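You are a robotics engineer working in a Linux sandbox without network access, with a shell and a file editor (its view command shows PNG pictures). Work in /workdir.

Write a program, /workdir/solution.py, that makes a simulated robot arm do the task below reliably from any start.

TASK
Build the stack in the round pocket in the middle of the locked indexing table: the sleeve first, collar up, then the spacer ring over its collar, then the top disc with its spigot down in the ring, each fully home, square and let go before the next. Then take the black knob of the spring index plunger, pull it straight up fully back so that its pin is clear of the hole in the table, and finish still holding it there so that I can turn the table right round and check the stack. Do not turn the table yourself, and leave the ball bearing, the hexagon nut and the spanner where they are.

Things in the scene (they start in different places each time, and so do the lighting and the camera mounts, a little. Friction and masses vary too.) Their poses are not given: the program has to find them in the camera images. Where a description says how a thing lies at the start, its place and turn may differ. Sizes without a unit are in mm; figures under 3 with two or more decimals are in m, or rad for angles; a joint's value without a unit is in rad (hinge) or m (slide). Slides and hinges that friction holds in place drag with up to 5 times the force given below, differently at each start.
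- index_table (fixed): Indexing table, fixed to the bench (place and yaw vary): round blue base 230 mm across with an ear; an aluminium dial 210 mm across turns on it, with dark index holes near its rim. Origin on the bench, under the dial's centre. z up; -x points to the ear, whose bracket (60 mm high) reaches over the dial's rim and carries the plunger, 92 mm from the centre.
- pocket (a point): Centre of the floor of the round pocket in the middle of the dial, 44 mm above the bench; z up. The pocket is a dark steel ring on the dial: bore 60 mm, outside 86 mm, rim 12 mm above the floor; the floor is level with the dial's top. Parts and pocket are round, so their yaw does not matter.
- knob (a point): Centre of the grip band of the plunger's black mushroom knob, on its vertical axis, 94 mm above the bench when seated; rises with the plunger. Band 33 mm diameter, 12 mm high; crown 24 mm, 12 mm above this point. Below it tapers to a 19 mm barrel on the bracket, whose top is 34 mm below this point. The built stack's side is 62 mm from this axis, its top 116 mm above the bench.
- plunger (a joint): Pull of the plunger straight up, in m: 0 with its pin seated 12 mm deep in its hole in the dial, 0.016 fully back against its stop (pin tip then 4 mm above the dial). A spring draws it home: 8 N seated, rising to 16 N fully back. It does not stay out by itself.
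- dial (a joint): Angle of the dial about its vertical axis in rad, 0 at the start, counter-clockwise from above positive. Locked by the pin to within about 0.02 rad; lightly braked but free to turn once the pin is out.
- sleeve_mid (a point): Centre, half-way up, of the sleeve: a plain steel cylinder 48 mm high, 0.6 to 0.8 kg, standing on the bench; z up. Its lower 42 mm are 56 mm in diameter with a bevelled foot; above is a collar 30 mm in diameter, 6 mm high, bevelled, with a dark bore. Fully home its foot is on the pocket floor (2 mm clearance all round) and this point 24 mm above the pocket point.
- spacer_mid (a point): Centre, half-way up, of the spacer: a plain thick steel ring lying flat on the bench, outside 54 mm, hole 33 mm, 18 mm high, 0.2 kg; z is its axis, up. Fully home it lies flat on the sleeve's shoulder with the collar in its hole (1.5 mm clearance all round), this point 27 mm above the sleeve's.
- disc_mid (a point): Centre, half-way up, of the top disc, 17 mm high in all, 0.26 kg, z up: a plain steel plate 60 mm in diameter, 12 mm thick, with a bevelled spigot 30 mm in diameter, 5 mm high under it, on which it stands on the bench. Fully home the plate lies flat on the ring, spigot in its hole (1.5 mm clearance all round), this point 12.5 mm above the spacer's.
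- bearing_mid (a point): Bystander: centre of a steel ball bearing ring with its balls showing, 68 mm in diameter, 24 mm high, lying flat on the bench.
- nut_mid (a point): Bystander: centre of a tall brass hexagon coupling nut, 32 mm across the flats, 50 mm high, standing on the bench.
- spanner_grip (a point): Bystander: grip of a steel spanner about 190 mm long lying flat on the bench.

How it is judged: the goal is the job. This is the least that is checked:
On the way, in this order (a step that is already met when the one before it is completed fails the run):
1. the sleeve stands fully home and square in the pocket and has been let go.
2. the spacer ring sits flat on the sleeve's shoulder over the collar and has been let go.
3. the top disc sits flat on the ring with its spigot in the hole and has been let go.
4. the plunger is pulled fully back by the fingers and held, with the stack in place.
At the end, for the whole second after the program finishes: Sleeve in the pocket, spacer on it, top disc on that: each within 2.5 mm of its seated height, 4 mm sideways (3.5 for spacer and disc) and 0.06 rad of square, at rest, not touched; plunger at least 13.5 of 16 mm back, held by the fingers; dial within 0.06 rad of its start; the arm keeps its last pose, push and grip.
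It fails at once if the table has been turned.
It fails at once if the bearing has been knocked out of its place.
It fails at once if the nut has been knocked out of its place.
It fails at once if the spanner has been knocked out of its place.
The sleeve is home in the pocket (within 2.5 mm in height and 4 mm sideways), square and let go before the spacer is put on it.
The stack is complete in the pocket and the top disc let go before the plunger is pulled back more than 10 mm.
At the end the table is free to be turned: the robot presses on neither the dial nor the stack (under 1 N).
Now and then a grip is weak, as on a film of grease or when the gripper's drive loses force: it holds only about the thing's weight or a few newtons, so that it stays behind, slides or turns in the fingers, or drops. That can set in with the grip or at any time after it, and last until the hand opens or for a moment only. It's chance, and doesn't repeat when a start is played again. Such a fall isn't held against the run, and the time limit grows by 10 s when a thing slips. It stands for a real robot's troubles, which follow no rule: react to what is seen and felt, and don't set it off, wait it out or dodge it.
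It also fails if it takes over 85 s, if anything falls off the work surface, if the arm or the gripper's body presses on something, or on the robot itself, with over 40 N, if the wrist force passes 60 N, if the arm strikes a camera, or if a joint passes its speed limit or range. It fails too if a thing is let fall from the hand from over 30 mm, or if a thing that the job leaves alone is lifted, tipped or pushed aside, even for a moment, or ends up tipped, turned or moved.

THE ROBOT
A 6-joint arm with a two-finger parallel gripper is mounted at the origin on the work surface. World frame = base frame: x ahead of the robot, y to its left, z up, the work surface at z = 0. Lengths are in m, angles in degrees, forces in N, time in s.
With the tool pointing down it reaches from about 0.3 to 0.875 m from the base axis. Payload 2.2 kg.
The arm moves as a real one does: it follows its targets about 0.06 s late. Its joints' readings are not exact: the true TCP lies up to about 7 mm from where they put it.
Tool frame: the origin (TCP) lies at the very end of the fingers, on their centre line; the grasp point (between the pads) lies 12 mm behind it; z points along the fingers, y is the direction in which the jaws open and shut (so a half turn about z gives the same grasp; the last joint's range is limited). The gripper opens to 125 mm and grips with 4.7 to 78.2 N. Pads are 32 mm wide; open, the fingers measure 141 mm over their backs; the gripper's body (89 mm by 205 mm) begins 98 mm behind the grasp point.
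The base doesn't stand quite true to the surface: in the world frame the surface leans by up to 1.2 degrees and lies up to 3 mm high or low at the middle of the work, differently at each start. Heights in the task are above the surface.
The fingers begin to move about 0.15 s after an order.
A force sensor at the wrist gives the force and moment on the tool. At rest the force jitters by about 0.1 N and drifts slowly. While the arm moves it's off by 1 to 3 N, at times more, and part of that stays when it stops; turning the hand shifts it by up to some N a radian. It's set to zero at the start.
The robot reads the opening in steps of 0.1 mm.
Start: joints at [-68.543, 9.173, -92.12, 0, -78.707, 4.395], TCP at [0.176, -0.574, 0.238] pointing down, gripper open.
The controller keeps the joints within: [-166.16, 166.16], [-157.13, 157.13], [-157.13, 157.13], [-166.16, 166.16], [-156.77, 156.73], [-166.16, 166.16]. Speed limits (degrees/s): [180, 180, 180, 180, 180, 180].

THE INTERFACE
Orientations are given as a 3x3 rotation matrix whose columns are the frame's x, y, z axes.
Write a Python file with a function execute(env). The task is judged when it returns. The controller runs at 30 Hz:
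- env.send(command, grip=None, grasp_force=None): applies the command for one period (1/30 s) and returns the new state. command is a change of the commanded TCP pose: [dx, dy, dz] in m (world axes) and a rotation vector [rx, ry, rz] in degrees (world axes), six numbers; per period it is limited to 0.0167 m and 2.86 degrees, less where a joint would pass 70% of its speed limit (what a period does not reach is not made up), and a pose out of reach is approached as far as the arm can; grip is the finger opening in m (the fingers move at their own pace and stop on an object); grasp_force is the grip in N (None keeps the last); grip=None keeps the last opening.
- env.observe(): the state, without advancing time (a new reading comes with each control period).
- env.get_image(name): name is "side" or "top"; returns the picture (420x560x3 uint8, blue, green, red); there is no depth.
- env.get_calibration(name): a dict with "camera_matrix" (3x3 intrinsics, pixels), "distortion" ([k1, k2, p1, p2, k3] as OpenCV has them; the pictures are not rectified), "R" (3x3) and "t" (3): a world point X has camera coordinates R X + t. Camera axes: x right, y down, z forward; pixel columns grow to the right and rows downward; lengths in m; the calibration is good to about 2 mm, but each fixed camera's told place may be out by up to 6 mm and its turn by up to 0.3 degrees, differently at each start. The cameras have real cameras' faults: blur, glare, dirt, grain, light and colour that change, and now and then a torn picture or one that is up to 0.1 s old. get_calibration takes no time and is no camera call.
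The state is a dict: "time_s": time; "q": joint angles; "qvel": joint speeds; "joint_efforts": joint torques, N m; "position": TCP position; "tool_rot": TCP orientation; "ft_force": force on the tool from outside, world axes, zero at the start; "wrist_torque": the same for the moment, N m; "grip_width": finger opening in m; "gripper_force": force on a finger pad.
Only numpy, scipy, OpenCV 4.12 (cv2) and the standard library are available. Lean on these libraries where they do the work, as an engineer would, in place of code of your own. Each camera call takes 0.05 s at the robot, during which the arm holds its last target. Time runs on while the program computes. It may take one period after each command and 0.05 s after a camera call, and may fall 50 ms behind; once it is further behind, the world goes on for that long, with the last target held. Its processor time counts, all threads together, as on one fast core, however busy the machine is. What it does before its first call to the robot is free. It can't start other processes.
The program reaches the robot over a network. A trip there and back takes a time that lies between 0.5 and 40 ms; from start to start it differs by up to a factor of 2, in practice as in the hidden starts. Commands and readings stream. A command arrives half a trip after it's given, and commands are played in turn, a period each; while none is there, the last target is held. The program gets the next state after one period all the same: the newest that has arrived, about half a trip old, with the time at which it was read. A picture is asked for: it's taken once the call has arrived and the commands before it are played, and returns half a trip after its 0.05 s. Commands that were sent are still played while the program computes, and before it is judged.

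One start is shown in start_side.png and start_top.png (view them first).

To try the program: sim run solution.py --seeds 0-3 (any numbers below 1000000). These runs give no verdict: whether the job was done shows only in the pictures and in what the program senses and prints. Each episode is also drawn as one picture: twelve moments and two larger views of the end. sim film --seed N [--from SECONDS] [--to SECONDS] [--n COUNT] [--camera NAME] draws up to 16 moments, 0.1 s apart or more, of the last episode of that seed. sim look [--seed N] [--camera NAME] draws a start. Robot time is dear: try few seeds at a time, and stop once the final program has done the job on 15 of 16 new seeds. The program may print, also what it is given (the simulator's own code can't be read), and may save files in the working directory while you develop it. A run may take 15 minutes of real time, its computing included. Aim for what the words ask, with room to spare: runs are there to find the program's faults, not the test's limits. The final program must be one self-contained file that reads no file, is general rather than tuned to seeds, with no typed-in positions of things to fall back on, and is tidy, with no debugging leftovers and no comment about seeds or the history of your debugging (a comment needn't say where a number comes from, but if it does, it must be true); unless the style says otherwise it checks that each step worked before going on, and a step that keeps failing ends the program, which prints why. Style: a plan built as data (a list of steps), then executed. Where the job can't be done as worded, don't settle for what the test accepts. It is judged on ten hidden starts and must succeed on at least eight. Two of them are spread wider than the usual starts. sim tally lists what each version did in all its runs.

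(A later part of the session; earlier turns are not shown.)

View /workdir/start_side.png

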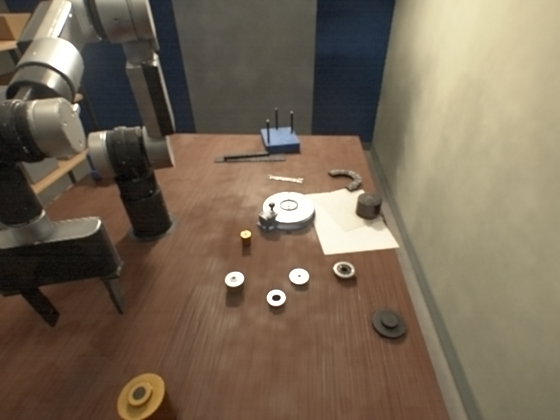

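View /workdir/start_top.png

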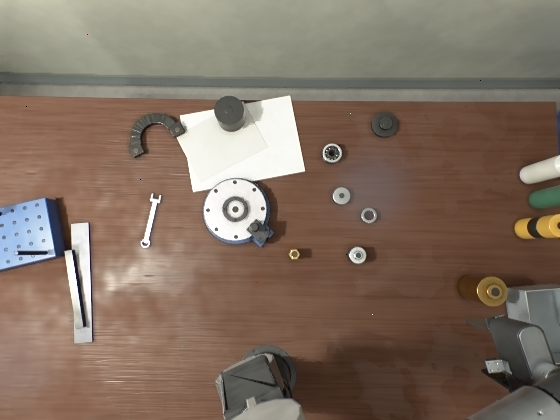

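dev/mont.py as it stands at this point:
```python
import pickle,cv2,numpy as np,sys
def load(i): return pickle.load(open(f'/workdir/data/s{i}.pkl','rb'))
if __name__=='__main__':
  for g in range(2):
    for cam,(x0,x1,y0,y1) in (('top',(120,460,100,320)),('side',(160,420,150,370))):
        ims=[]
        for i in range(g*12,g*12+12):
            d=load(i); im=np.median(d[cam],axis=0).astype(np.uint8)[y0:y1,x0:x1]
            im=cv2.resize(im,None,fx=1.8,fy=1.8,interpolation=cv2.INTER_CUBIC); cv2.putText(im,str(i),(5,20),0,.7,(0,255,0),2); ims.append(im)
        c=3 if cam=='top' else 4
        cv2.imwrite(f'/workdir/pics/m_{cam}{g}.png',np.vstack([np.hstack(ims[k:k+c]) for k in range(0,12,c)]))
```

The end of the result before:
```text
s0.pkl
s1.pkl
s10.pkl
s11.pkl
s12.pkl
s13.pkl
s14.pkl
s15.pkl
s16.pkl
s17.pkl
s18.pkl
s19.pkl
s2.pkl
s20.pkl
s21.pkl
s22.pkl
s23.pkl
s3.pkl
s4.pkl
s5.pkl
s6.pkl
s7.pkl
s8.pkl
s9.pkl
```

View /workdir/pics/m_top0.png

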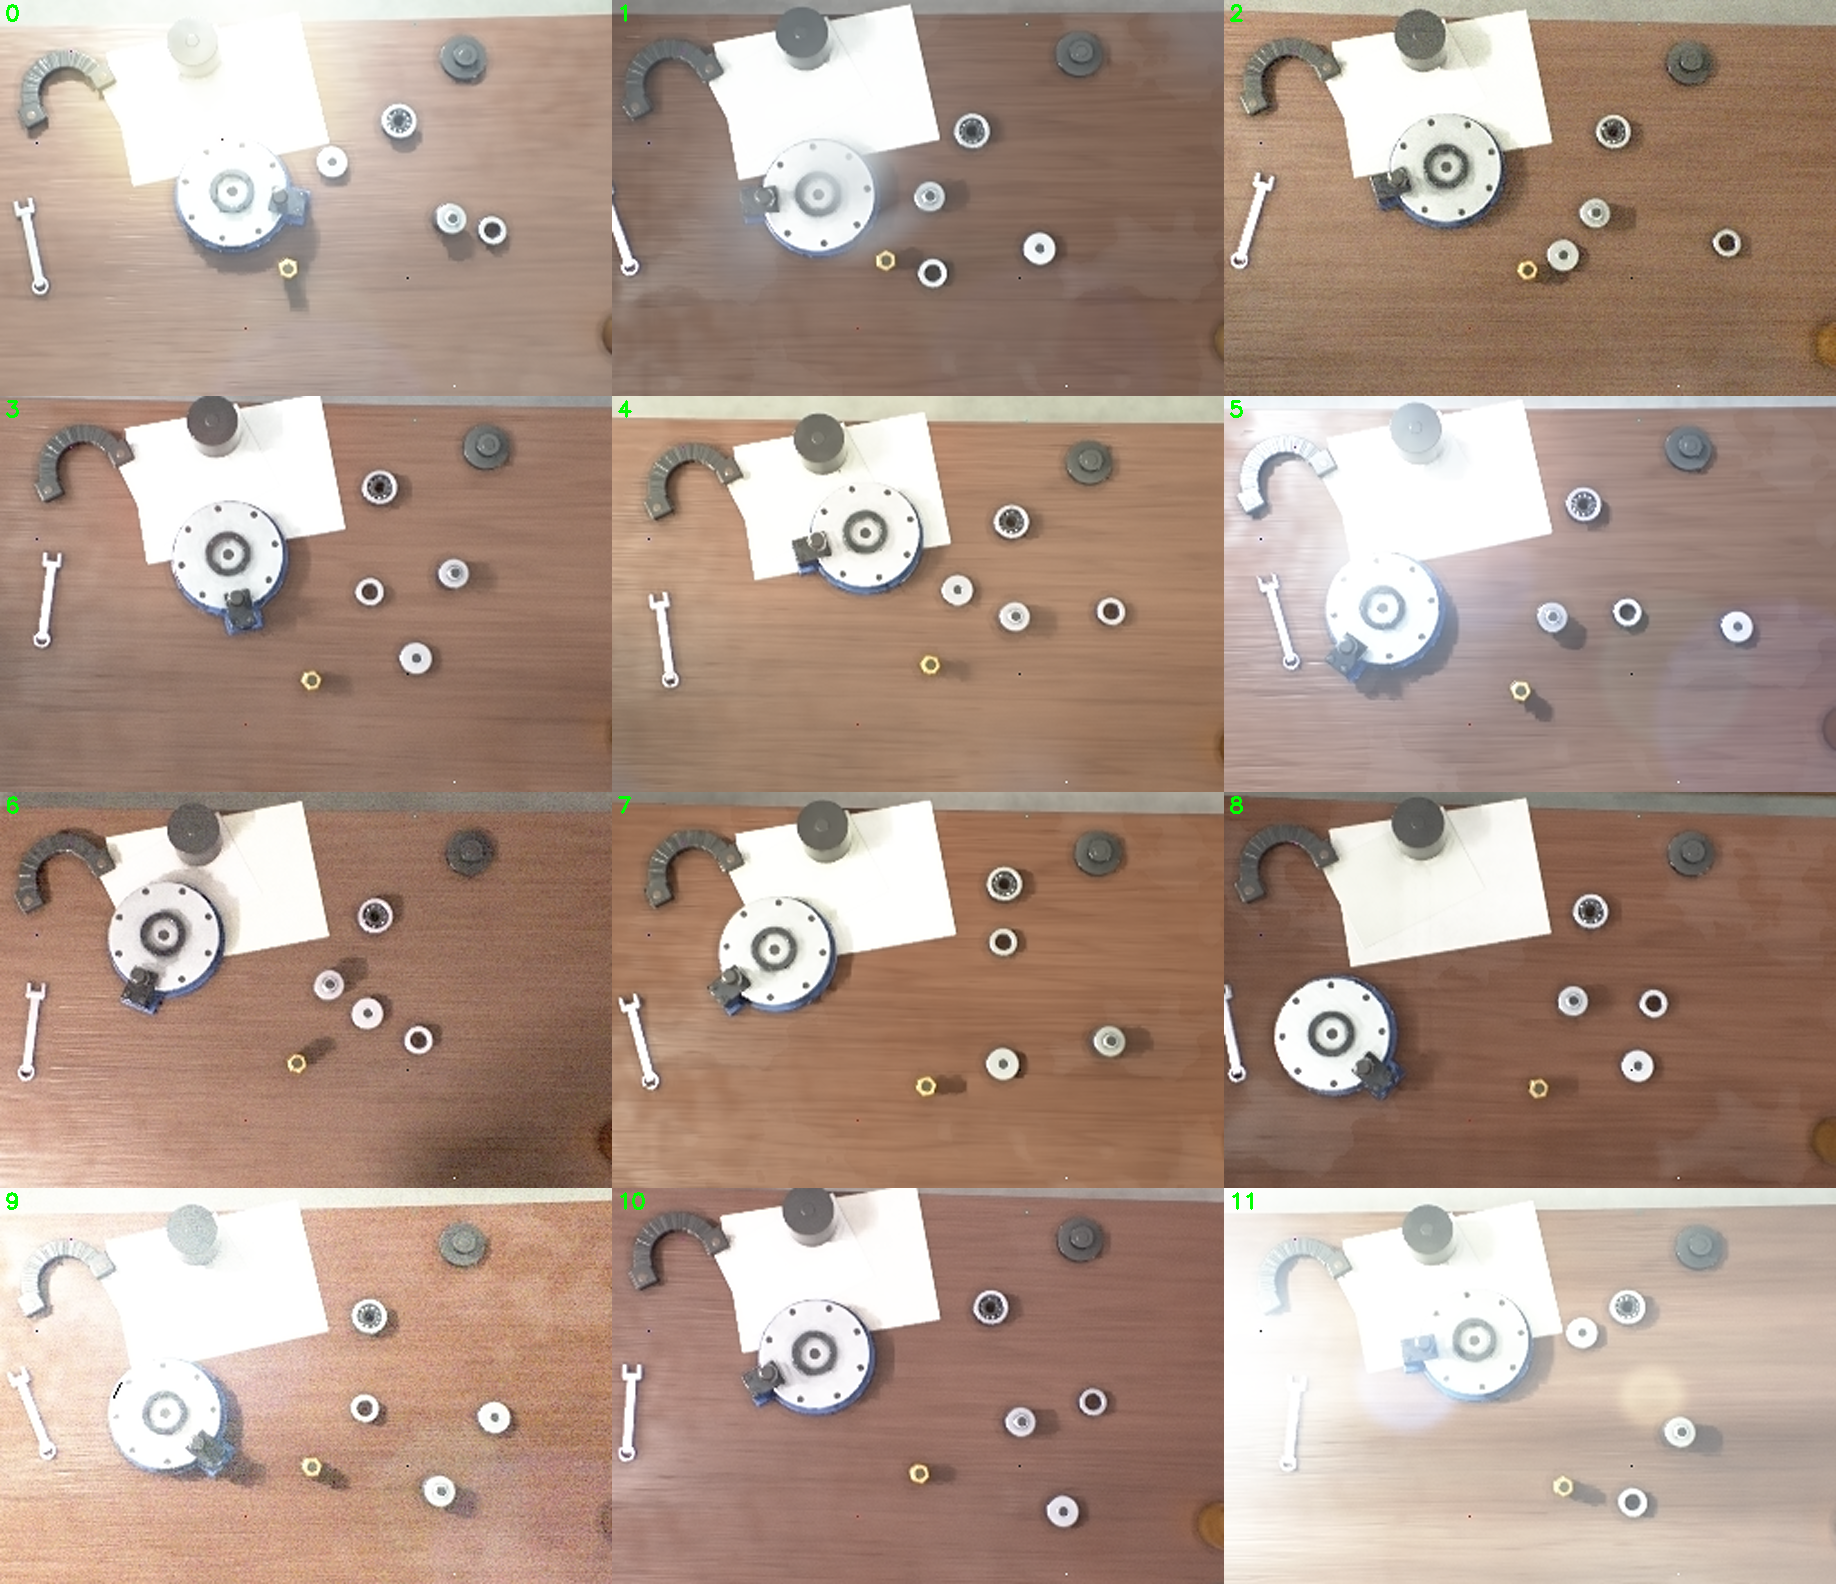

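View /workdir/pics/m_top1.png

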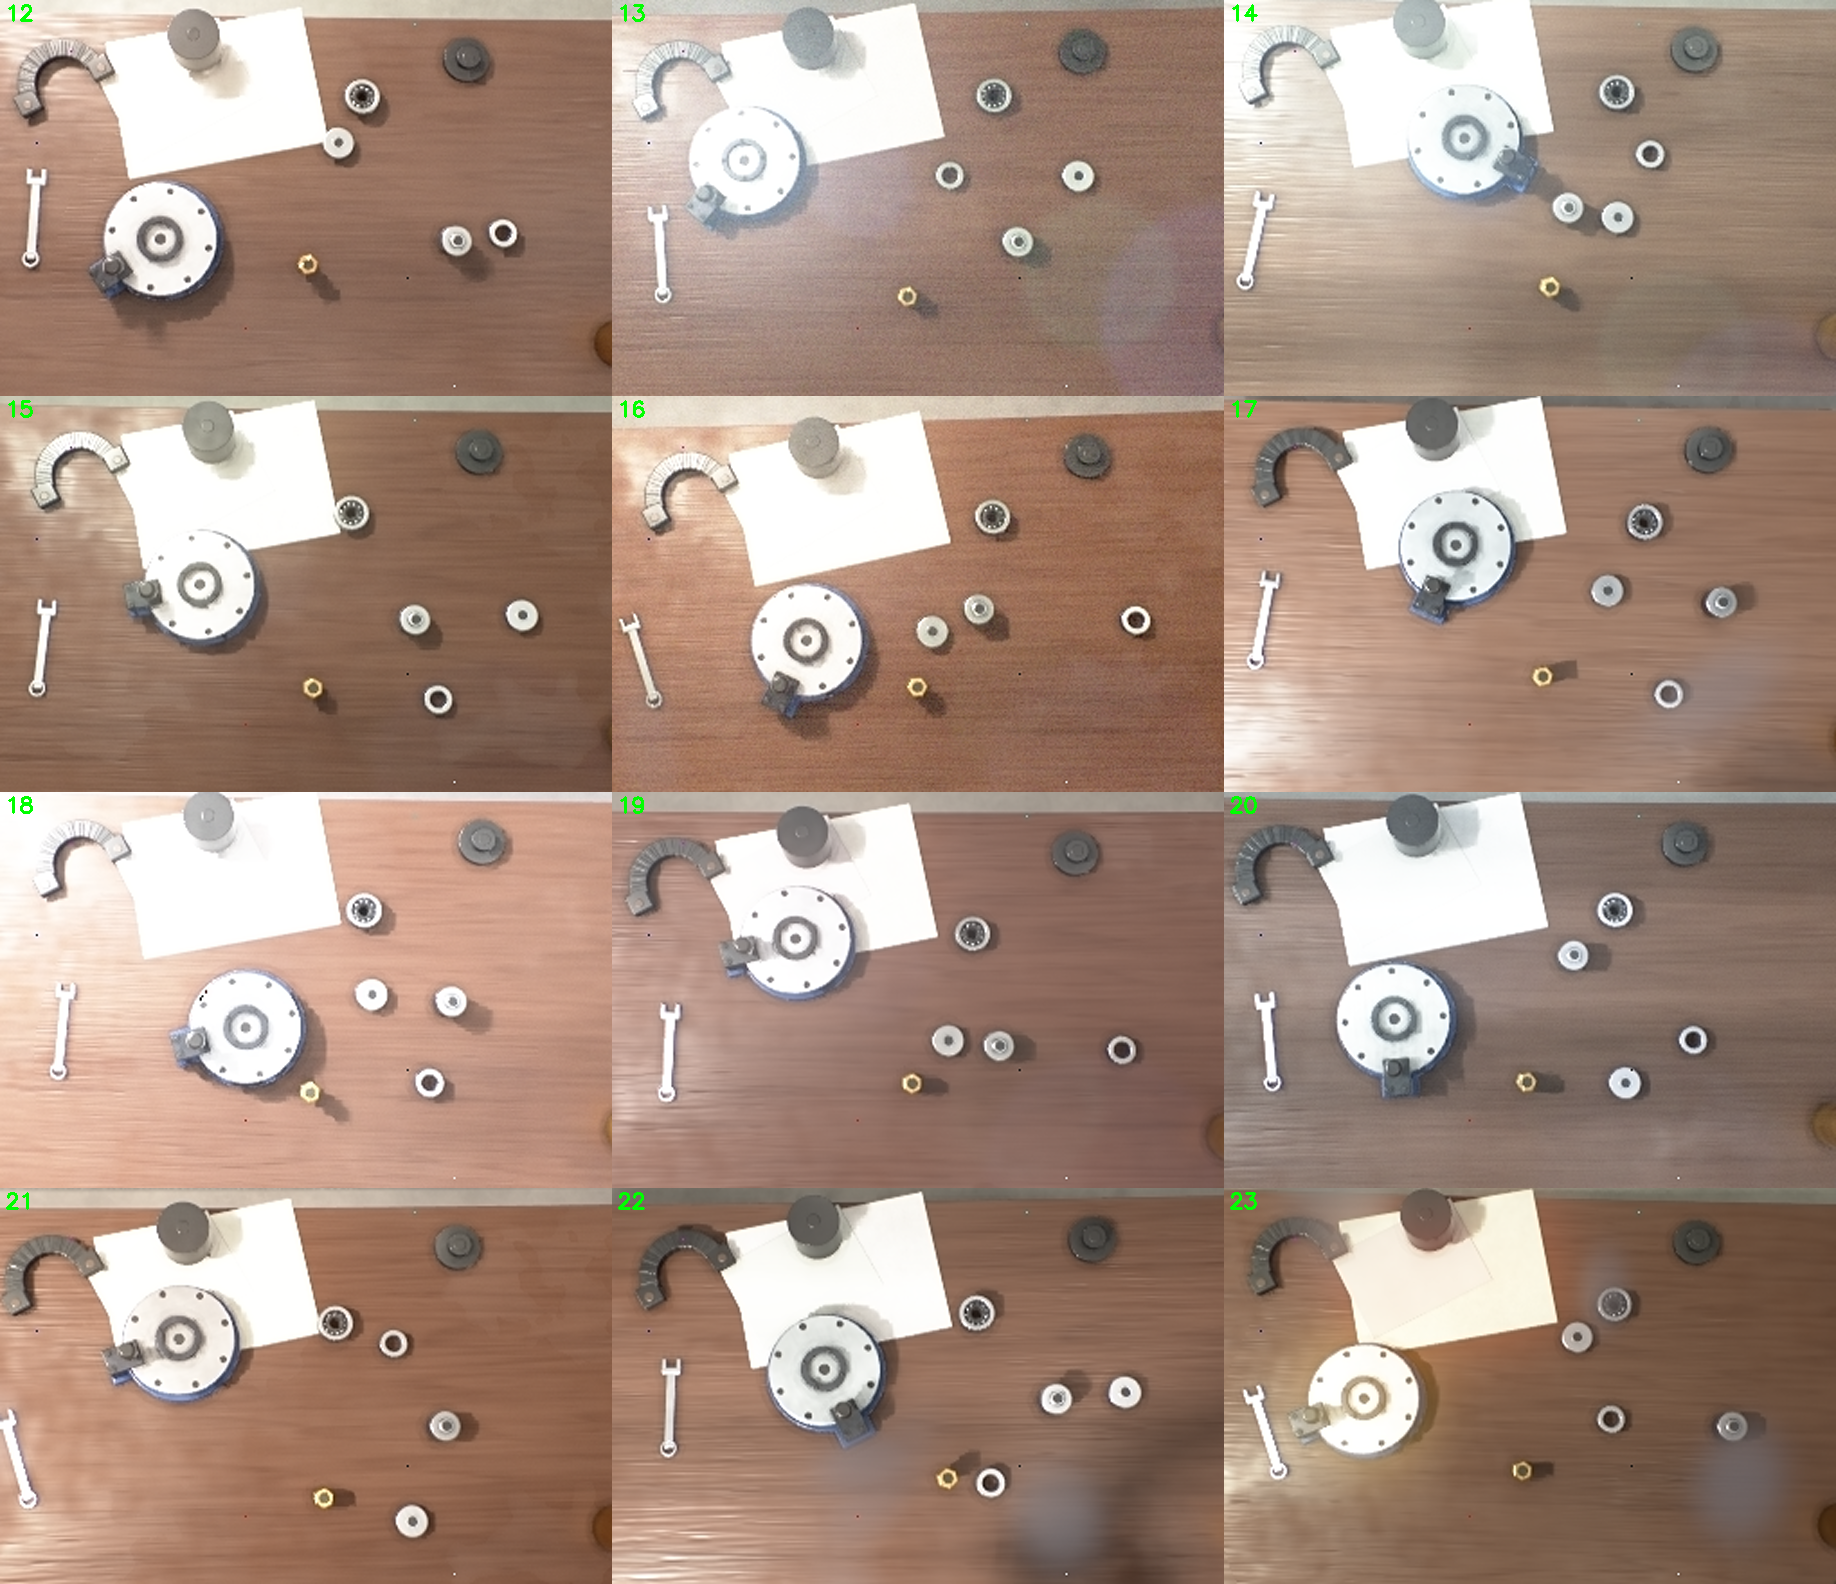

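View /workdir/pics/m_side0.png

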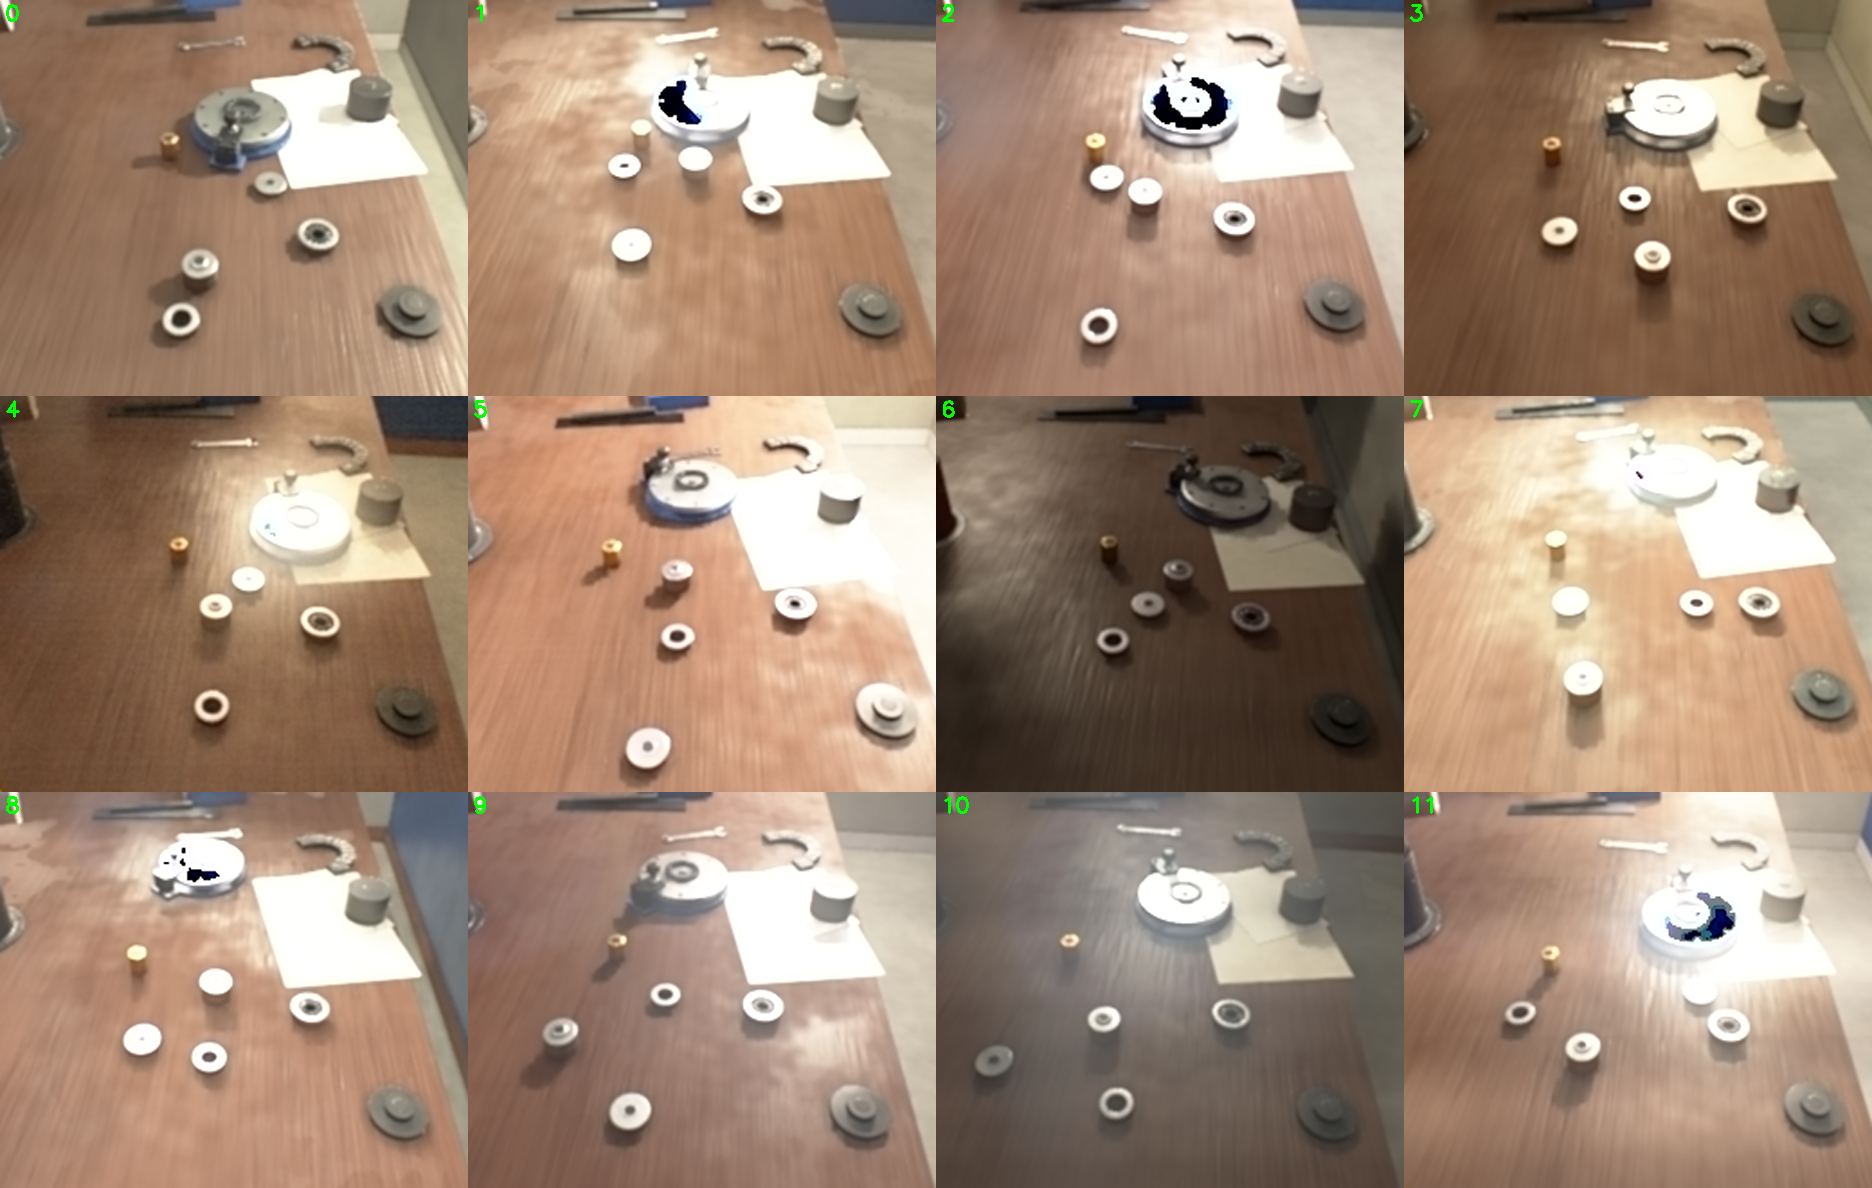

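```bash
cd /workdir; cat > dev/v0.py <<'E'
import sys; sys.path.insert(0,'/workdir/dev')
from mont import load
import cv2,numpy as np
def proj(c,P):
    X=P@c['R'].T+c['t']; u=X[...,:2]/X[...,2:]; r2=(u**2).sum(-1,keepdims=True)
    u=u*(1+c['distortion'][0]*r2); K=c['camera_matrix']
    return (u*[K[0,0],K[1,1]]+K[:2,2]).astype(np.float32)
def rect(im,c,xs,ys,z):
    X,Y=np.meshgrid(xs,ys,indexing='ij'); return cv2.remap(im,proj(c,np.dstack([X,Y,X*0+z])),None,cv2.INTER_CUBIC)
if __name__=='__main__':
  out=[]
  for i in (3,11,16,23):
    d=load(i); im=np.mean(d['top'],0).astype(np.uint8)
    print(-d['top_cal']['R'].T@d['top_cal']['t'],-d['side_cal']['R'].T@d['side_cal']['t'], d['state']['position'],d['state']['q'])
    out.append(rect(im,d['top_cal'],np.arange(.8,.3,-.0008),np.arange(.35,-.45,-.0008),.03))
  cv2.imwrite('pics/a.png',np.vstack([np.hstack(out[:2]),np.hstack(out[2:])]))
E
python3 dev/v0.py
```

View /workdir/pics/a.png

```text
[ 0.39997905 -0.00771202  1.2391247 ] [ 0.57281534 -0.92522011  0.72607612] [ 0.17501538 -0.56785833  0.2293964 ] [-68.52613561   9.52594581 -92.69109928   0.13910271 -78.7124146
   4.39459359]
[ 3.97442581e-01 -6.88075515e-04  1.24457089e+00] [ 0.60847205 -0.94186599  0.77878796] [ 0.17513915 -0.56848364  0.23284605] [-68.53914542   9.17473536 -92.71056608   0.14222329 -78.69118681
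   4.39465806]
[ 0.41487545 -0.01320464  1.24313301] [ 0.62734934 -0.94995277  0.74825519] [ 0.17503506 -0.56850749  0.23284898] [-68.54554758   9.1748127  -92.71083063   0.13638536 -78.6925924
   4.3945627 ]
[0.41413261 0.01576081 1.2526069 ] [ 0.58653835 -0.94070845  0.77497955] [ 0.17505673 -0.56835496  0.23285594] [-68.54106642   9.17473047 -92.7098369    0.14076585 -78.71378513
   4.39459226]
```

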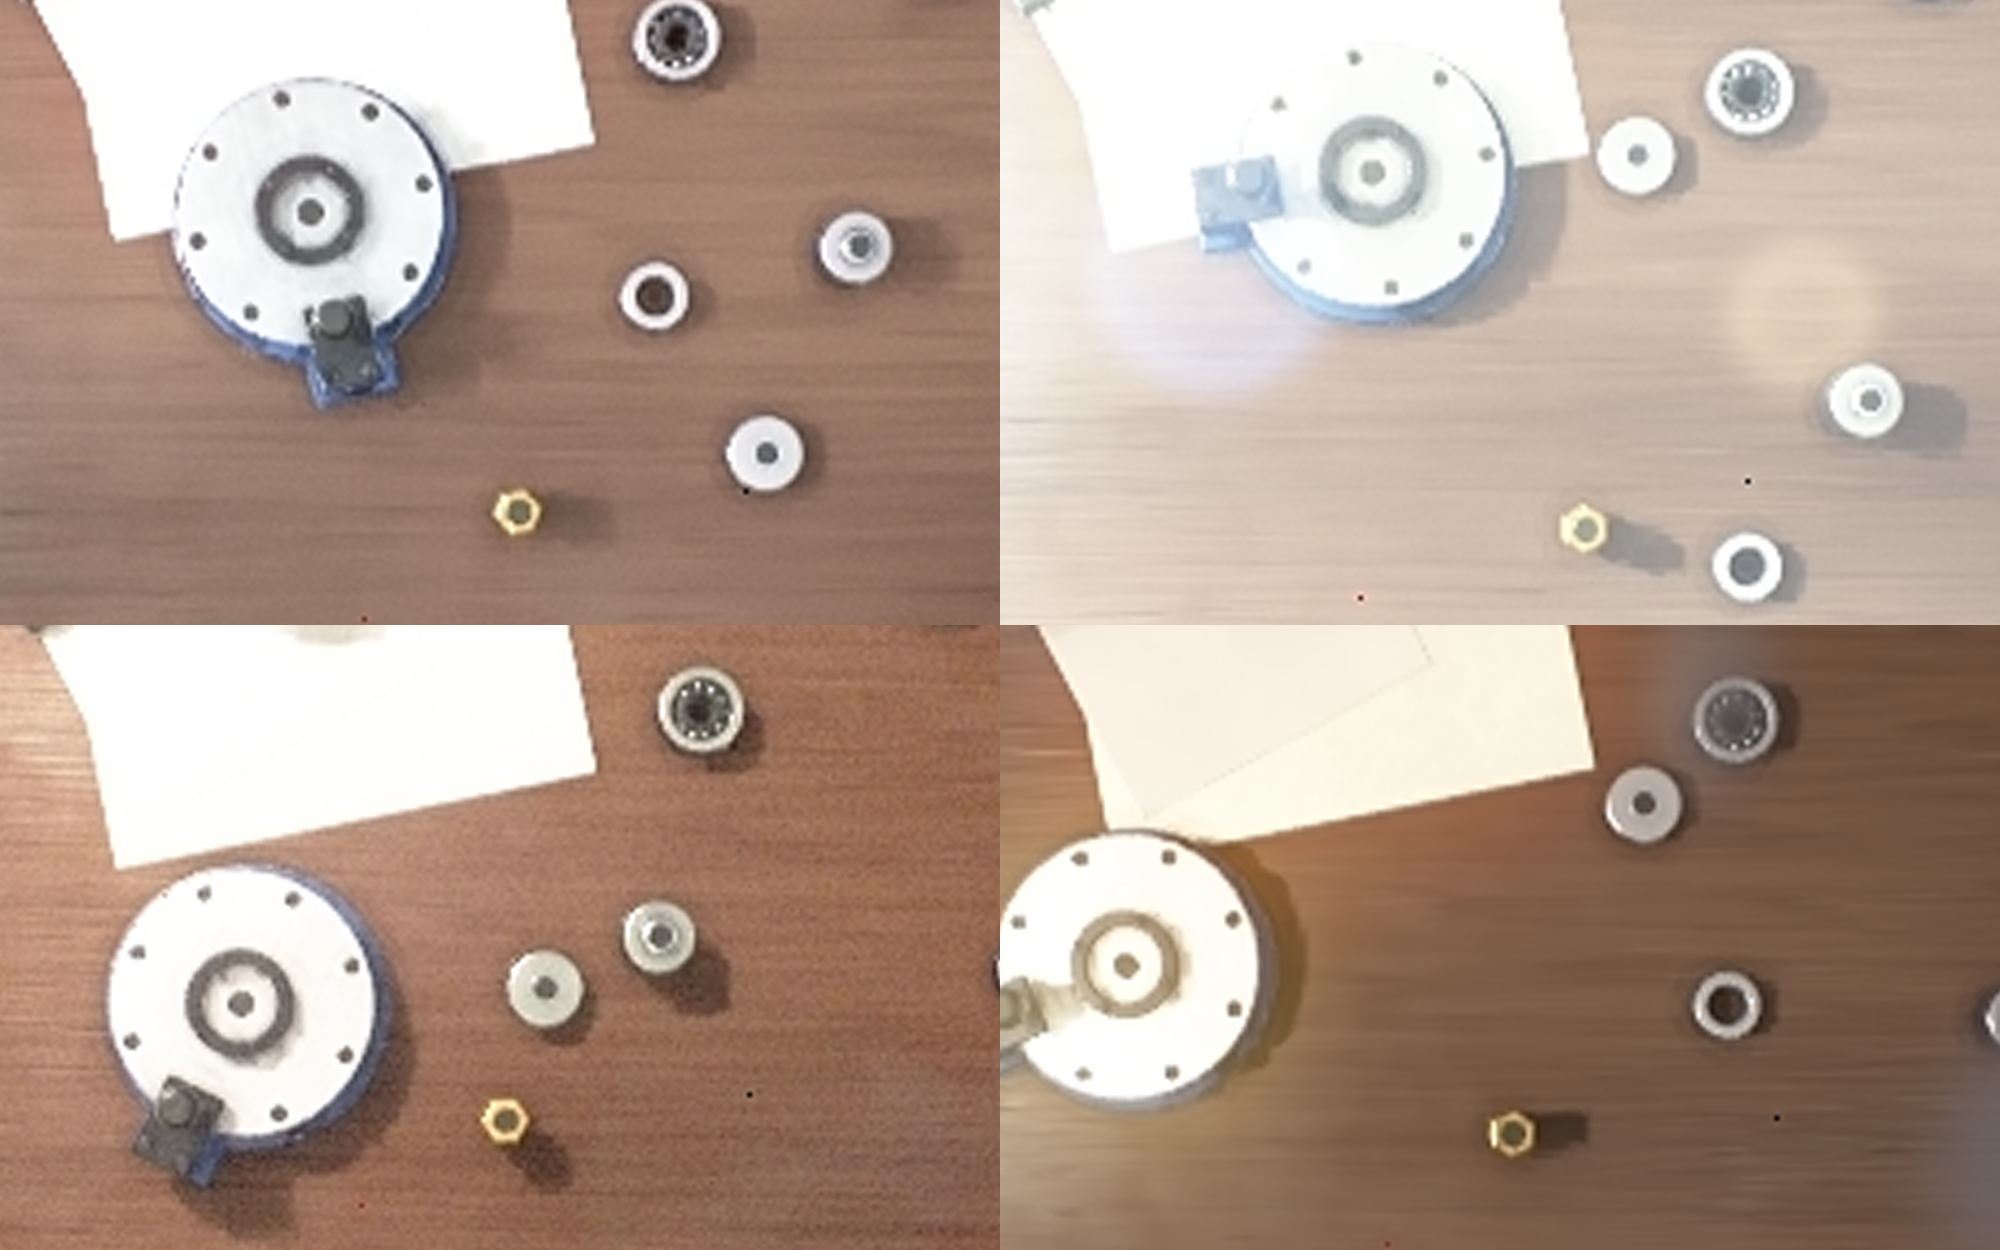

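```bash
cd /workdir; cat > dev/vis.py <<'E'
import cv2
import numpy as np
from scipy import ndimage, optimize

PIXEL = 0.002
VIEW_X = np.arange(0.20, 0.90, PIXEL)
VIEW_Y = np.arange(-0.56, 0.52, PIXEL)

def unit(a): return np.stack([np.cos(a), np.sin(a)], -1)

class Picture:
    def __init__(self, frames, cal):
        self.image = np.mean(frames,0).astype(np.float32)
        self.cal = cal
        self.eye = -cal['R'].T @ cal['t']
        self.grey = self.image[..., :2].mean(-1)
    def sample(self, layer, xy, z):
        c=self.cal
        R,t=c['R'],c['t']
        X = xy @ R[:, :2].T + R[:, 2]*z + t
        u = X[..., :2]/X[..., 2:]
        u = u*(1+c['distortion'][0]*(u**2).sum(-1,keepdims=True))
        K=c['camera_matrix']
        u=(u*[K[0,0],K[1,1]]+K[:2,2]).astype(np.float32)
        return cv2.remap(layer,u,None,cv2.INTER_CUBIC,borderMode=cv2.BORDER_REPLICATE)
    def slide(self, xy, z0, z1):
        return self.eye[:2]+(xy-self.eye[:2])*(self.eye[2]-z1)/(self.eye[2]-z0)

def template(bands, radius):
    n=int(round(radius/PIXEL)); a=np.arange(-n,n+1)*PIXEL
    r=np.hypot(*np.meshgrid(a,a))
    t=np.zeros_like(r)
    for r0,r1,v in bands:
        t+=v*(np.clip((r1-r)/.003+.5,0,1)-(np.clip((r0-r)/.003+.5,0,1) if r0>0 else 0))
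    return t.astype(np.float32),(r<=radius).astype(np.float32)
GRID=np.stack(np.meshgrid(VIEW_X,VIEW_Y,indexing='ij'),-1)
def match(plan,bands,radius):
    t,m=template(bands,radius)
    s=cv2.matchTemplate(plan,t,cv2.TM_CCOEFF_NORMED,mask=m)
    return np.pad(np.nan_to_num(s,posinf=0,neginf=0),len(t)//2)
E
cat > dev/v1.py <<'E'
import sys,time; sys.path.insert(0,'/workdir/dev')
from mont import load
from vis import *
T={'pocket':([(.010,.030,1),(.043,.07,1)],.056),
'disc':([(.009,.030,1)],.036),'sleeve':([(.009,.029,1)],.035),'spacer':([(.0165,.027,1)],.033),'bearing':([(.025,.034,1)],.04)}
for i in range(24):
    d=load(i); t0=time.process_time(); p=Picture(d['top'],d['top_cal'])
    plan=p.sample(p.grey,GRID,.02)
    print(i,end=' ')
    for k,(b,r) in T.items():
        s=match(plan,b,r)
        pk=np.argwhere((s==ndimage.maximum_filter(s,15))&(s>.4)); pk=sorted(pk,key=lambda a:-s[tuple(a)])[:3]
        print(k,' '.join('%.2f(%d,%d)'%(s[tuple(a)],*(GRID[tuple(a)]*100)) for a in pk),end=' | ')
    y=p.image[...,1]-p.image[...,0]
    s=match(p.sample(y,GRID,.02),[(.009,.018,1)],.026); pk=np.argwhere((s==ndimage.maximum_filter(s,15))&(s>.3)); pk=sorted(pk,key=lambda a:-s[tuple(a)])[:2]
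    print('nut',' '.join('%.2f(%d,%d)'%(s[tuple(a)],*(GRID[tuple(a)]*100)) for a in pk),'%.2f'%(time.process_time()-t0))
E
python3 dev/v1.py
```

```text
0 pocket 0.86(58,8) 0.45(64,-11) 0.40(50,-42) | disc 0.91(64,-11) 0.86(58,7) 0.84(52,-34) | sleeve 0.89(64,-11) 0.88(58,8) 0.86(52,-34) | spacer 0.94(50,-42) 0.64(52,-34) 0.63(58,8) | bearing 0.83(72,-25) | nut 0.85(43,-2) 0.49(37,-50) 0.41
1 pocket 0.79(58,11) 0.41(48,-30) | disc 0.96(48,-30) 0.89(58,-9) 0.81(58,11) | sleeve 0.95(48,-30) 0.92(58,-9) 0.83(58,11) | spacer 0.96(43,-10) 0.66(58,-9) 0.64(58,11) | bearing 0.91(70,-18) | nut 0.86(45,-1) 0.58(58,22) 0.40
2 pocket 0.86(64,8) 0.43(47,-14) 0.42(55,-20) | disc 0.95(47,-14) 0.86(64,8) 0.85(55,-20) | sleeve 0.92(47,-14) 0.89(64,8) 0.87(55,-20) | spacer 0.92(50,-46) 0.63(64,8) 0.61(55,-20) | bearing 0.88(71,-24) | nut 0.87(44,-7) 0.57(51,35) 0.42
3 pocket 0.89(63,10) 0.45(43,-26) 0.44(60,-33) | disc 0.96(43,-26) 0.88(63,10) 0.85(60,-33) | sleeve 0.95(43,-26) 0.90(63,10) 0.88(60,-33) | spacer 0.93(56,-17) 0.74(60,-33) 0.64(43,-26) | bearing 0.88(77,-19) | nut 0.88(39,-6) 0.56(41,6) 0.39
4 pocket 0.89(70,4) 0.44(59,-13) 0.42(53,-24) | disc 0.95(59,-13) 0.88(54,-24) 0.85(70,4) | sleeve 0.94(59,-13) 0.90(54,-24) 0.88(70,4) | spacer 0.93(55,-43) 0.72(53,-24) 0.64(70,4) | bearing 0.91(72,-24) | nut 0.87(44,-8) 0.52(85,-40) 0.38
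5 pocket 0.91(54,20) 0.42(49,-47) | disc 0.95(49,-47) 0.91(54,20) 0.86(52,-11) | sleeve 0.96(49,-47) 0.90(54,20) 0.90(52,-11) | spacer 0.94(52,-26) 0.67(49,-47) 0.65(52,-11) | bearing 0.83(74,-18) | nut 0.81(38,-5) 0.46(47,34) 0.36
6 pocket 0.84(68,20) 0.44(53,-19) 0.41(48,-29) | disc 0.96(53,-19) 0.87(59,-12) 0.84(68,19) | sleeve 0.94(53,-19) 0.88(59,-12) 0.86(68,19) | spacer 0.95(48,-29) 0.70(59,-12) 0.63(53,-19) | bearing 0.89(72,-21) | nut 0.87(43,-6) 0.67(29,-34) 0.39
7 pocket 0.88(64,23) 0.45(43,-21) 0.41(67,-21) | disc 0.95(43,-21) 0.91(64,23) 0.82(48,-41) | sleeve 0.94(43,-21) 0.92(64,23) 0.86(48,-41) | spacer 0.93(67,-21) 0.70(48,-41) 0.66(64,22) | bearing 0.89(79,-21) | nut 0.89(39,-7) 0.48(86,-40) 0.43
8 pocket 0.93(48,29) 0.41(55,-16) | disc 0.96(43,-29) 0.94(48,29) 0.91(55,-16) | sleeve 0.94(48,29) 0.93(55,-16) 0.93(43,-29) | spacer 0.95(55,-32) 0.71(55,-16) 0.66(48,29) | bearing 0.89(73,-20) | nut 0.88(38,-10) 0.57(36,-40) 0.39
9 pocket 0.91(53,20) 0.42(53,-18) 0.41(51,-43) | disc 0.94(51,-43) 0.91(53,20) 0.90(37,-32) | sleeve 0.91(37,-32) 0.91(53,20) 0.90(51,-43) | spacer 0.92(53,-18) 0.66(37,-32) 0.64(53,20) | bearing 0.84(72,-20) | nut 0.78(42,-7) 0.56(31,31) 0.40
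10 pocket 0.89(61,12) 0.45(31,-36) 0.42(48,-28) | disc 0.96(31,-36) 0.88(61,12) 0.86(48,-28) | sleeve 0.96(31,-36) 0.90(61,12) 0.89(48,-28) | spacer 0.92(53,-42) 0.71(48,-28) 0.65(31,-36) | bearing 0.90(71,-22) | nut 0.87(38,-8) 0.52(63,-36) 0.39
11 pocket 0.89(66,5) 0.49(67,-15) 0.45(34,-24) | disc 0.95(67,-15) 0.87(66,5) 0.86(48,-34) | sleeve 0.91(67,-15) 0.89(66,5) 0.88(48,-34) | spacer 0.93(34,-24) 0.64(48,-34) 0.63(66,5) | bearing 0.87(73,-25) | nut 0.84(37,-11) 0.56(67,6) 0.38
12 pocket 0.86(49,20) | disc 0.85(49,-36) 0.85(68,-13) 0.84(49,20) | sleeve 0.87(49,20) 0.87(49,-36) 0.83(68,-13) | spacer 0.95(51,-45) 0.68(49,-36) 0.60(49,20) | bearing 0.84(78,-18) | nut 0.85(44,-7) 0.57(23,-42) 0.29
13 pocket 0.89(65,27) 0.46(61,-37) 0.42(48,-25) | disc 0.96(61,-37) 0.90(65,27) 0.88(48,-25) | sleeve 0.95(61,-37) 0.91(48,-25) 0.86(65,27) | spacer 0.94(61,-12) 0.68(48,-25) 0.63(61,-37) | bearing 0.86(77,-21) | nut 0.83(38,-4) 0.56(42,-16) 0.28
14 pocket 0.86(66,5) 0.45(52,-24) 0.44(64,-30) | disc 0.95(52,-24) 0.88(53,-14) 0.87(66,5) | sleeve 0.92(52,-24) 0.90(53,-14) 0.90(66,5) | spacer 0.96(64,-30) 0.65(66,5) 0.65(53,-14) | bearing 0.89(76,-23) | nut 0.84(38,-11) 0.58(41,14) 0.29
15 pocket 0.90(58,15) 0.42(52,-46) | disc 0.94(52,-46) 0.90(58,15) 0.86(51,-26) | sleeve 0.94(52,-46) 0.90(58,15) 0.89(51,-26) | spacer 0.93(36,-30) 0.75(51,-26) 0.66(53,-46) | bearing 0.74(72,-13) | nut 0.86(38,-6) 0.51(28,-2) 0.31
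16 pocket 0.90(49,15) 0.43(51,-8) | disc 0.94(51,-8) 0.91(49,15) 0.86(55,-17) | sleeve 0.91(49,15) 0.91(51,-8) 0.88(55,-17) | spacer 0.95(52,-47) 0.63(49,15) 0.62(55,-17) | bearing 0.87(73,-21) | nut 0.88(40,-5) 0.53(66,-18) 0.29
17 pocket 0.88(65,9) 0.50(57,-19) 0.44(55,-41) | disc 0.93(57,-19) 0.86(65,9) 0.77(55,-41) | sleeve 0.92(57,-19) 0.89(65,9) 0.79(55,-41) | spacer 0.90(37,-30) 0.65(56,-19) 0.63(65,9) | bearing 0.85(70,-26) | nut 0.88(40,-7) 0.53(81,1) 0.29
18 pocket 0.91(47,6) 0.44(54,-33) 0.44(38,-29) | disc 0.92(55,-17) 0.90(47,6) 0.89(54,-33) | sleeve 0.92(47,6) 0.91(54,-33) 0.89(55,-17) | spacer 0.94(38,-29) 0.69(54,-33) 0.67(47,6) | bearing 0.83(71,-16) | nut 0.77(35,-6) 0.56(47,6) 0.37
19 pocket 0.88(68,16) 0.45(48,-13) 0.40(47,-23) | disc 0.95(48,-13) 0.91(68,16) 0.85(47,-23) | sleeve 0.94(48,-13) 0.92(68,16) 0.89(47,-23) | spacer 0.93(47,-46) 0.69(47,-23) 0.65(68,16) | bearing 0.85(69,-18) | nut 0.86(40,-6) 0.48(36,-52) 0.41
20 pocket 0.89(50,17) 0.42(38,-27) 0.42(46,-40) | disc 0.95(38,-27) 0.90(63,-17) 0.90(50,17) | sleeve 0.93(38,-27) 0.91(63,-17) 0.90(50,17) | spacer 0.94(46,-40) 0.66(63,-17) 0.63(50,17) | bearing 0.89(72,-26) | nut 0.85(38,-8) 0.51(55,-37) 0.38
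21 pocket 0.84(68,16) 0.43(32,-27) 0.41(50,-35) | disc 0.94(32,-27) 0.86(68,16) 0.83(50,-35) | sleeve 0.93(32,-27) 0.90(68,16) 0.85(50,-35) | spacer 0.95(67,-25) 0.67(50,-34) 0.66(68,16) | bearing 0.80(71,-14) | nut 0.85(37,-11) 0.53(83,31) 0.37
22 pocket 0.87(60,12) 0.44(55,-44) 0.42(54,-31) | disc 0.96(55,-44) 0.87(54,-31) 0.84(60,12) | sleeve 0.95(55,-44) 0.89(54,-31) 0.87(60,12) | spacer 0.94(38,-18) 0.75(54,-31) 0.63(55,-44) | bearing 0.88(71,-17) | nut 0.88(39,-10) 0.54(60,13) 0.39
23 pocket 0.89(53,25) 0.46(65,-16) 0.41(49,-23) | disc 0.93(65,-16) 0.92(53,25) 0.74(48,-47) | sleeve 0.92(53,25) 0.90(65,-16) 0.75(48,-47) | spacer 0.92(49,-23) 0.66(53,25) 0.62(65,-16) | bearing 0.82(72,-23) | nut 0.83(39,-5) 0.50(86,-41) 0.43
```

```bash
cd /workdir; cat >> dev/vis.py <<'E'

RAYS=unit(np.linspace(0,2*np.pi,48,endpoint=False))
def fit_circle(pic,xy,z,radius,sign,reach=.005):
    for _ in range(2):
        rs=radius+np.arange(-reach,reach+1e-6,.00025)
        rays=pic.sample(pic.grey,xy+RAYS[:,None]*rs[:,None],z)
        slope=sign*ndimage.gaussian_filter1d(rays,4,axis=1,order=1,mode='nearest')
        edge=xy+RAYS*rs[slope.argmax(1)][:,None]
        fit=optimize.least_squares(lambda p:np.linalg.norm(edge-p[:2],axis=1)-p[2],[*xy,radius],loss='cauchy',f_scale=.0007,x_scale=.001)
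        xy,radius=fit.x[:2],fit.x[2]
    return xy,radius
E
cat > dev/v2.py <<'E'
import sys,time; sys.path.insert(0,'/workdir/dev')
from mont import load
from vis import *
np.set_printoptions(precision=1,suppress=True,linewidth=200)
for i in range(24):
    d=load(i); p=Picture(d['top'],d['top_cal']); q=Picture(d['side'],d['side_cal'])
    plan=p.sample(p.grey,GRID,.02)
    s=match(plan,[(.010,.030,1),(.043,.07,1)],.056); c=GRID[np.unravel_index(s.argmax(),s.shape)]
    s=match(plan,[(.009,.0295,1)],.036); s[np.linalg.norm(GRID-c,axis=-1)<.1]=0
    pk=np.argwhere((s==ndimage.maximum_filter(s,15))&(s>.4)); pk=sorted(pk,key=lambda a:-s[tuple(a)])[:2]
    for a in pk:
        xy,r=fit_circle(p,p.slide(GRID[tuple(a)],.02,.017),.017,.0295,-1)
        xi,ri=fit_circle(p,xy,.017,.009,1,.004)
        rs=np.arange(.010,.026,.002)
        pr=p.sample(p.grey,xi+RAYS[:,None]*rs[:,None],.017)
        core=p.sample(p.grey,xi+RAYS[:,None]*np.array([.002,.003])[:,None],.017).mean()
        con=pr[:,4:].mean()-core
        par=(xi-xy)@(xy-p.eye[:2])/np.linalg.norm(xy-p.eye[:2])**2*1.2
        hs=[]
        for z in np.arange(-.01,.075,.003):
            g=p.slide(xy,.017,z)+np.stack(np.meshgrid(*[np.arange(-24,25)*PIXEL]*2,indexing='ij'),-1)
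            t,m=template([(0,.029,1)],.038)
            hs.append((cv2.matchTemplate(q.sample(q.grey,g.astype(float),z)[5:-5] if 0 else q.sample(q.grey,g,z)[:,5:-5],t,cv2.TM_CCOEFF_NORMED,mask=m).max(),z))
        print(i,xy*100,'ro %.1f ri %.1f par %.1f'%(r*1e3,ri*1e3,par*1e3),(pr.mean(0)-core)/con*100,'sd %.1f'%(pr[:,2:5].std()/con*100),'h %.2f %.3f'%max(hs))
E
python3 dev/v2.py
```

```text
0 [ 64.5 -11.7] ro 30.2 ri 8.0 par -0.6 [ 93.3 103.9 100.7  99.7  99.6  99.7  99.9 100.8] sd 1.1 h 0.65 -0.001
0 [ 52.8 -34.5] ro 28.5 ri 8.8 par 8.3 [ 90.1 110.3  93.2  83.7  88.3  99.1 106.2 106.3] sd 18.9 h 0.79 0.029
1 [ 47.9 -30.7] ro 29.7 ri 8.8 par 2.3 [ 80.3 100.5  99.   97.9  98.5  99.2  99.9 102.4] sd 2.9 h 0.65 0.020
1 [ 58.1 -10. ] ro 28.5 ri 9.0 par 8.1 [ 80.7 107.9  92.3  81.1  86.3  98.2 107.  108.5] sd 20.1 h 0.66 0.050
2 [ 47.1 -14.3] ro 30.0 ri 8.9 par 5.0 [ 79.4 103.2  99.1  97.4  98.3 100.1 100.5 101.2] sd 6.4 h 0.68 0.017
2 [ 55.5 -20.6] ro 28.6 ri 9.1 par 8.9 [ 84.  117.6 104.1  84.1  84.6  95.5 107.4 112.5] sd 24.3 h 0.76 0.044
3 [ 43.8 -26.5] ro 29.8 ri 8.8 par 5.2 [ 77.3 101.4  97.7  96.9  98.2  99.5 100.2 102.1] sd 2.5 h 0.87 0.014
3 [ 60.5 -33.8] ro 28.2 ri 8.6 par 8.2 [ 70.6  84.9  72.4  73.6  89.1 100.  106.5 104.4] sd 17.3 h 0.90 0.041
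4 [ 59.  -13.6] ro 29.6 ri 8.3 par 3.9 [ 87.  101.9  99.5  97.6  98.4  99.7  99.9 101.9] sd 2.3 h 0.72 0.020
4 [ 53.9 -24.7] ro 28.1 ri 8.8 par 9.0 [ 78.7  96.   81.4  82.   91.6  99.2 104.3 104.9] sd 13.3 h 0.87 0.044
5 [ 49.6 -47.1] ro 29.1 ri 8.6 par 3.2 [ 78.9  99.4  97.4  97.3  98.5  98.9  99.8 102.7] sd 2.5 h 0.78 0.008
5 [ 52.  -11.8] ro 28.3 ri 8.8 par 8.6 [ 94.4 112.   84.   75.3  87.5  96.8 104.5 111.2] sd 18.5 h 0.83 0.041
6 [ 53.7 -19.9] ro 29.9 ri 8.6 par 6.3 [ 81.6 101.   98.6  97.2  98.2  99.5 100.3 102. ] sd 2.3 h 0.83 0.023
6 [ 59.2 -12.4] ro 28.6 ri 8.6 par 14.2 [ 75.3  90.3  77.5  77.7  89.9  99.2 105.  105.9] sd 20.6 h 0.71 0.047
7 [ 43.8 -21.6] ro 29.7 ri 8.9 par 4.4 [ 79.  102.3  98.1  97.   98.5  99.5  99.9 102. ] sd 2.7 h 0.65 0.026
7 [ 48.7 -41.6] ro 28.1 ri 8.9 par 8.1 [ 84.7 106.8  84.8  73.8  86.5 100.9 107.9 104.6] sd 18.5 h 0.73 0.041
8 [ 43.4 -29.6] ro 30.0 ri 8.6 par 2.8 [ 82.4 100.2  93.7  92.3  98.6 100.   99.7 101.7] sd 19.9 h 0.66 0.020
8 [ 55.7 -17. ] ro 28.6 ri 9.0 par 7.5 [ 70.2  94.4  88.1  82.8  90.4  98.9 104.2 106.5] sd 14.5 h 0.70 0.041
9 [ 51.3 -43.7] ro 30.6 ri 8.1 par 2.0 [ 87.9 103.2 100.5  99.   99.2  99.7 100.  101.1] sd 1.8 h 0.83 0.020
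9 [ 37.4 -32.3] ro 29.2 ri 8.8 par 12.2 [ 78.3  98.8  90.   90.   95.1 100.3 103.4 101.2] sd 9.2 h 0.81 0.044
10 [ 31.8 -36.7] ro 29.3 ri 8.9 par 2.0 [ 74.8 100.4  98.7  96.9  98.4  99.4 100.1 102.1] sd 2.8 h 0.80 0.026
10 [ 48.9 -28.4] ro 28.1 ri 8.7 par 9.0 [ 79.8  95.8  78.5  77.9  89.6  99.6 106.5 104.3] sd 15.9 h 0.84 0.050
11 [ 67.9 -16.1] ro 30.7 ri 8.0 par 2.2 [ 91.6 103.2 101.3  99.9  99.8  99.8  99.7 100.7] sd 1.4 h 0.53 0.014
11 [ 48.1 -34.7] ro 28.9 ri 8.6 par 11.0 [ 89.9 107.6  92.5  88.6  93.9 100.5 104.1 101.5] sd 10.4 h 0.88 0.044
12 [ 49.5 -36.7] ro 28.5 ri 8.8 par 7.4 [ 86.9 105.4  79.1  72.7  86.7  99.2 107.  107.2] sd 22.6 h 0.79 0.044
12 [ 68.7 -13.9] ro 30.1 ri 8.6 par 1.8 [ 81.5 101.2 101.7  99.1  98.6  99.7 100.  101.7] sd 4.2 h 0.59 0.020
13 [ 61.2 -37.9] ro 29.6 ri 8.8 par 3.7 [ 79.  103.6  98.9  96.9  97.6  98.9 100.4 103.1] sd 3.5 h 0.86 0.014
13 [ 48.5 -25.8] ro 28.3 ri 9.0 par 8.7 [ 79.1 104.9  87.2  76.   87.2  99.3 106.  107.5] sd 14.8 h 0.81 0.041
14 [ 52.  -24.4] ro 30.1 ri 8.6 par 4.3 [ 76.6  98.6  98.3  96.6  98.1 100.  100.3 101.6] sd 3.4 h 0.85 0.011
14 [ 53.7 -14.8] ro 28.8 ri 8.8 par 6.9 [ 88.1 108.6  86.   78.8  89.1  97.3 104.  109.7] sd 20.5 h 0.83 0.035
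15 [ 52.9 -46.8] ro 29.3 ri 8.7 par 2.9 [ 78.4 101.2  98.6  97.5  98.   99.2 100.1 102.7] sd 3.1 h 0.81 0.005
15 [ 51.7 -26.3] ro 28.1 ri 8.9 par 8.7 [ 73.2  94.1  80.5  75.2  90.1 101.  105.2 103.7] sd 19.3 h 0.87 0.032
16 [51.1 -8.6] ro 30.0 ri 9.2 par 5.5 [ 66.9  95.3  98.6  97.1  98.2  99.9 100.2 101.7] sd 6.7 h 0.78 0.020
16 [ 55.2 -17.9] ro 28.6 ri 9.2 par 6.8 [ 84.6 117.6  96.1  75.8  83.5  97.7 105.8 113. ] sd 27.3 h 0.81 0.047
17 [ 57.  -19.5] ro 29.6 ri 8.9 par 4.3 [ 74.2  96.4  93.4  94.3  97.5  99.8 100.6 102.1] sd 5.3 h 0.79 0.008
17 [ 55.1 -41.2] ro 28.2 ri 8.9 par 8.5 [101.8 129.2 103.4  83.4  86.2 101.  108.6 104.2] sd 29.0 h 0.79 0.032
18 [ 54.9 -18.1] ro 30.3 ri 7.9 par 5.1 [ 94.5 104.3 101.1 100.   99.8  99.7  99.7 100.8] sd 0.8 h 0.71 0.023
18 [ 53.9 -33.5] ro 28.7 ri 8.3 par 9.4 [ 86.4  92.2  82.8  87.9  96.6 100.1 102.4 101. ] sd 11.6 h 0.82 0.047
19 [ 48.8 -13.4] ro 29.5 ri 8.8 par 7.1 [ 67.5  89.8  95.4  95.7  97.7  99.6 100.2 102.5] sd 4.1 h 0.64 0.017
19 [ 47.8 -23.2] ro 28.1 ri 8.9 par 8.8 [ 85.1 101.6  76.4  74.4  87.5  98.6 106.2 107.7] sd 24.1 h 0.83 0.035
20 [ 38.1 -27.5] ro 30.1 ri 8.8 par 4.3 [ 76.   99.4  98.6  97.1  98.   99.2 100.2 102.6] sd 3.9 h 0.86 0.020
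20 [ 63.2 -17.8] ro 28.8 ri 8.8 par 7.1 [ 83.4 103.5  86.   81.2  90.6  98.6 103.6 107.2] sd 14.1 h 0.86 0.047
21 [ 32.6 -28. ] ro 29.9 ri 9.1 par 4.3 [ 71.7 100.1  98.7  96.6  97.6  99.2 100.3 102.9] sd 4.7 h 0.84 0.017
21 [ 50.7 -35.3] ro 28.3 ri 9.1 par 8.1 [ 72.6 100.2  87.7  78.4  88.2 100.6 107.  104.2] sd 23.1 h 0.86 0.038
22 [ 55.4 -44.9] ro 29.5 ri 8.8 par 2.8 [ 80.1 101.8  98.4  98.2  98.5  99.2 100.2 102.1] sd 4.0 h 0.81 0.023
22 [ 54.3 -32. ] ro 28.2 ri 8.8 par 8.0 [ 68.7  80.7  69.6  77.5  91.  100.3 105.4 103.3] sd 17.4 h 0.87 0.047
23 [ 65.9 -16.6] ro 30.0 ri 9.0 par 4.8 [ 72.5 101.   98.6  96.3  97.9 100.  100.8 101.3] sd 3.9 h 0.71 0.023
23 [ 48.7 -47.4] ro 28.4 ri 9.1 par 7.0 [ 77.2 111.  100.2  86.1  87.   99.6 108.3 105.1] sd 48.5 h 0.88 0.050
```

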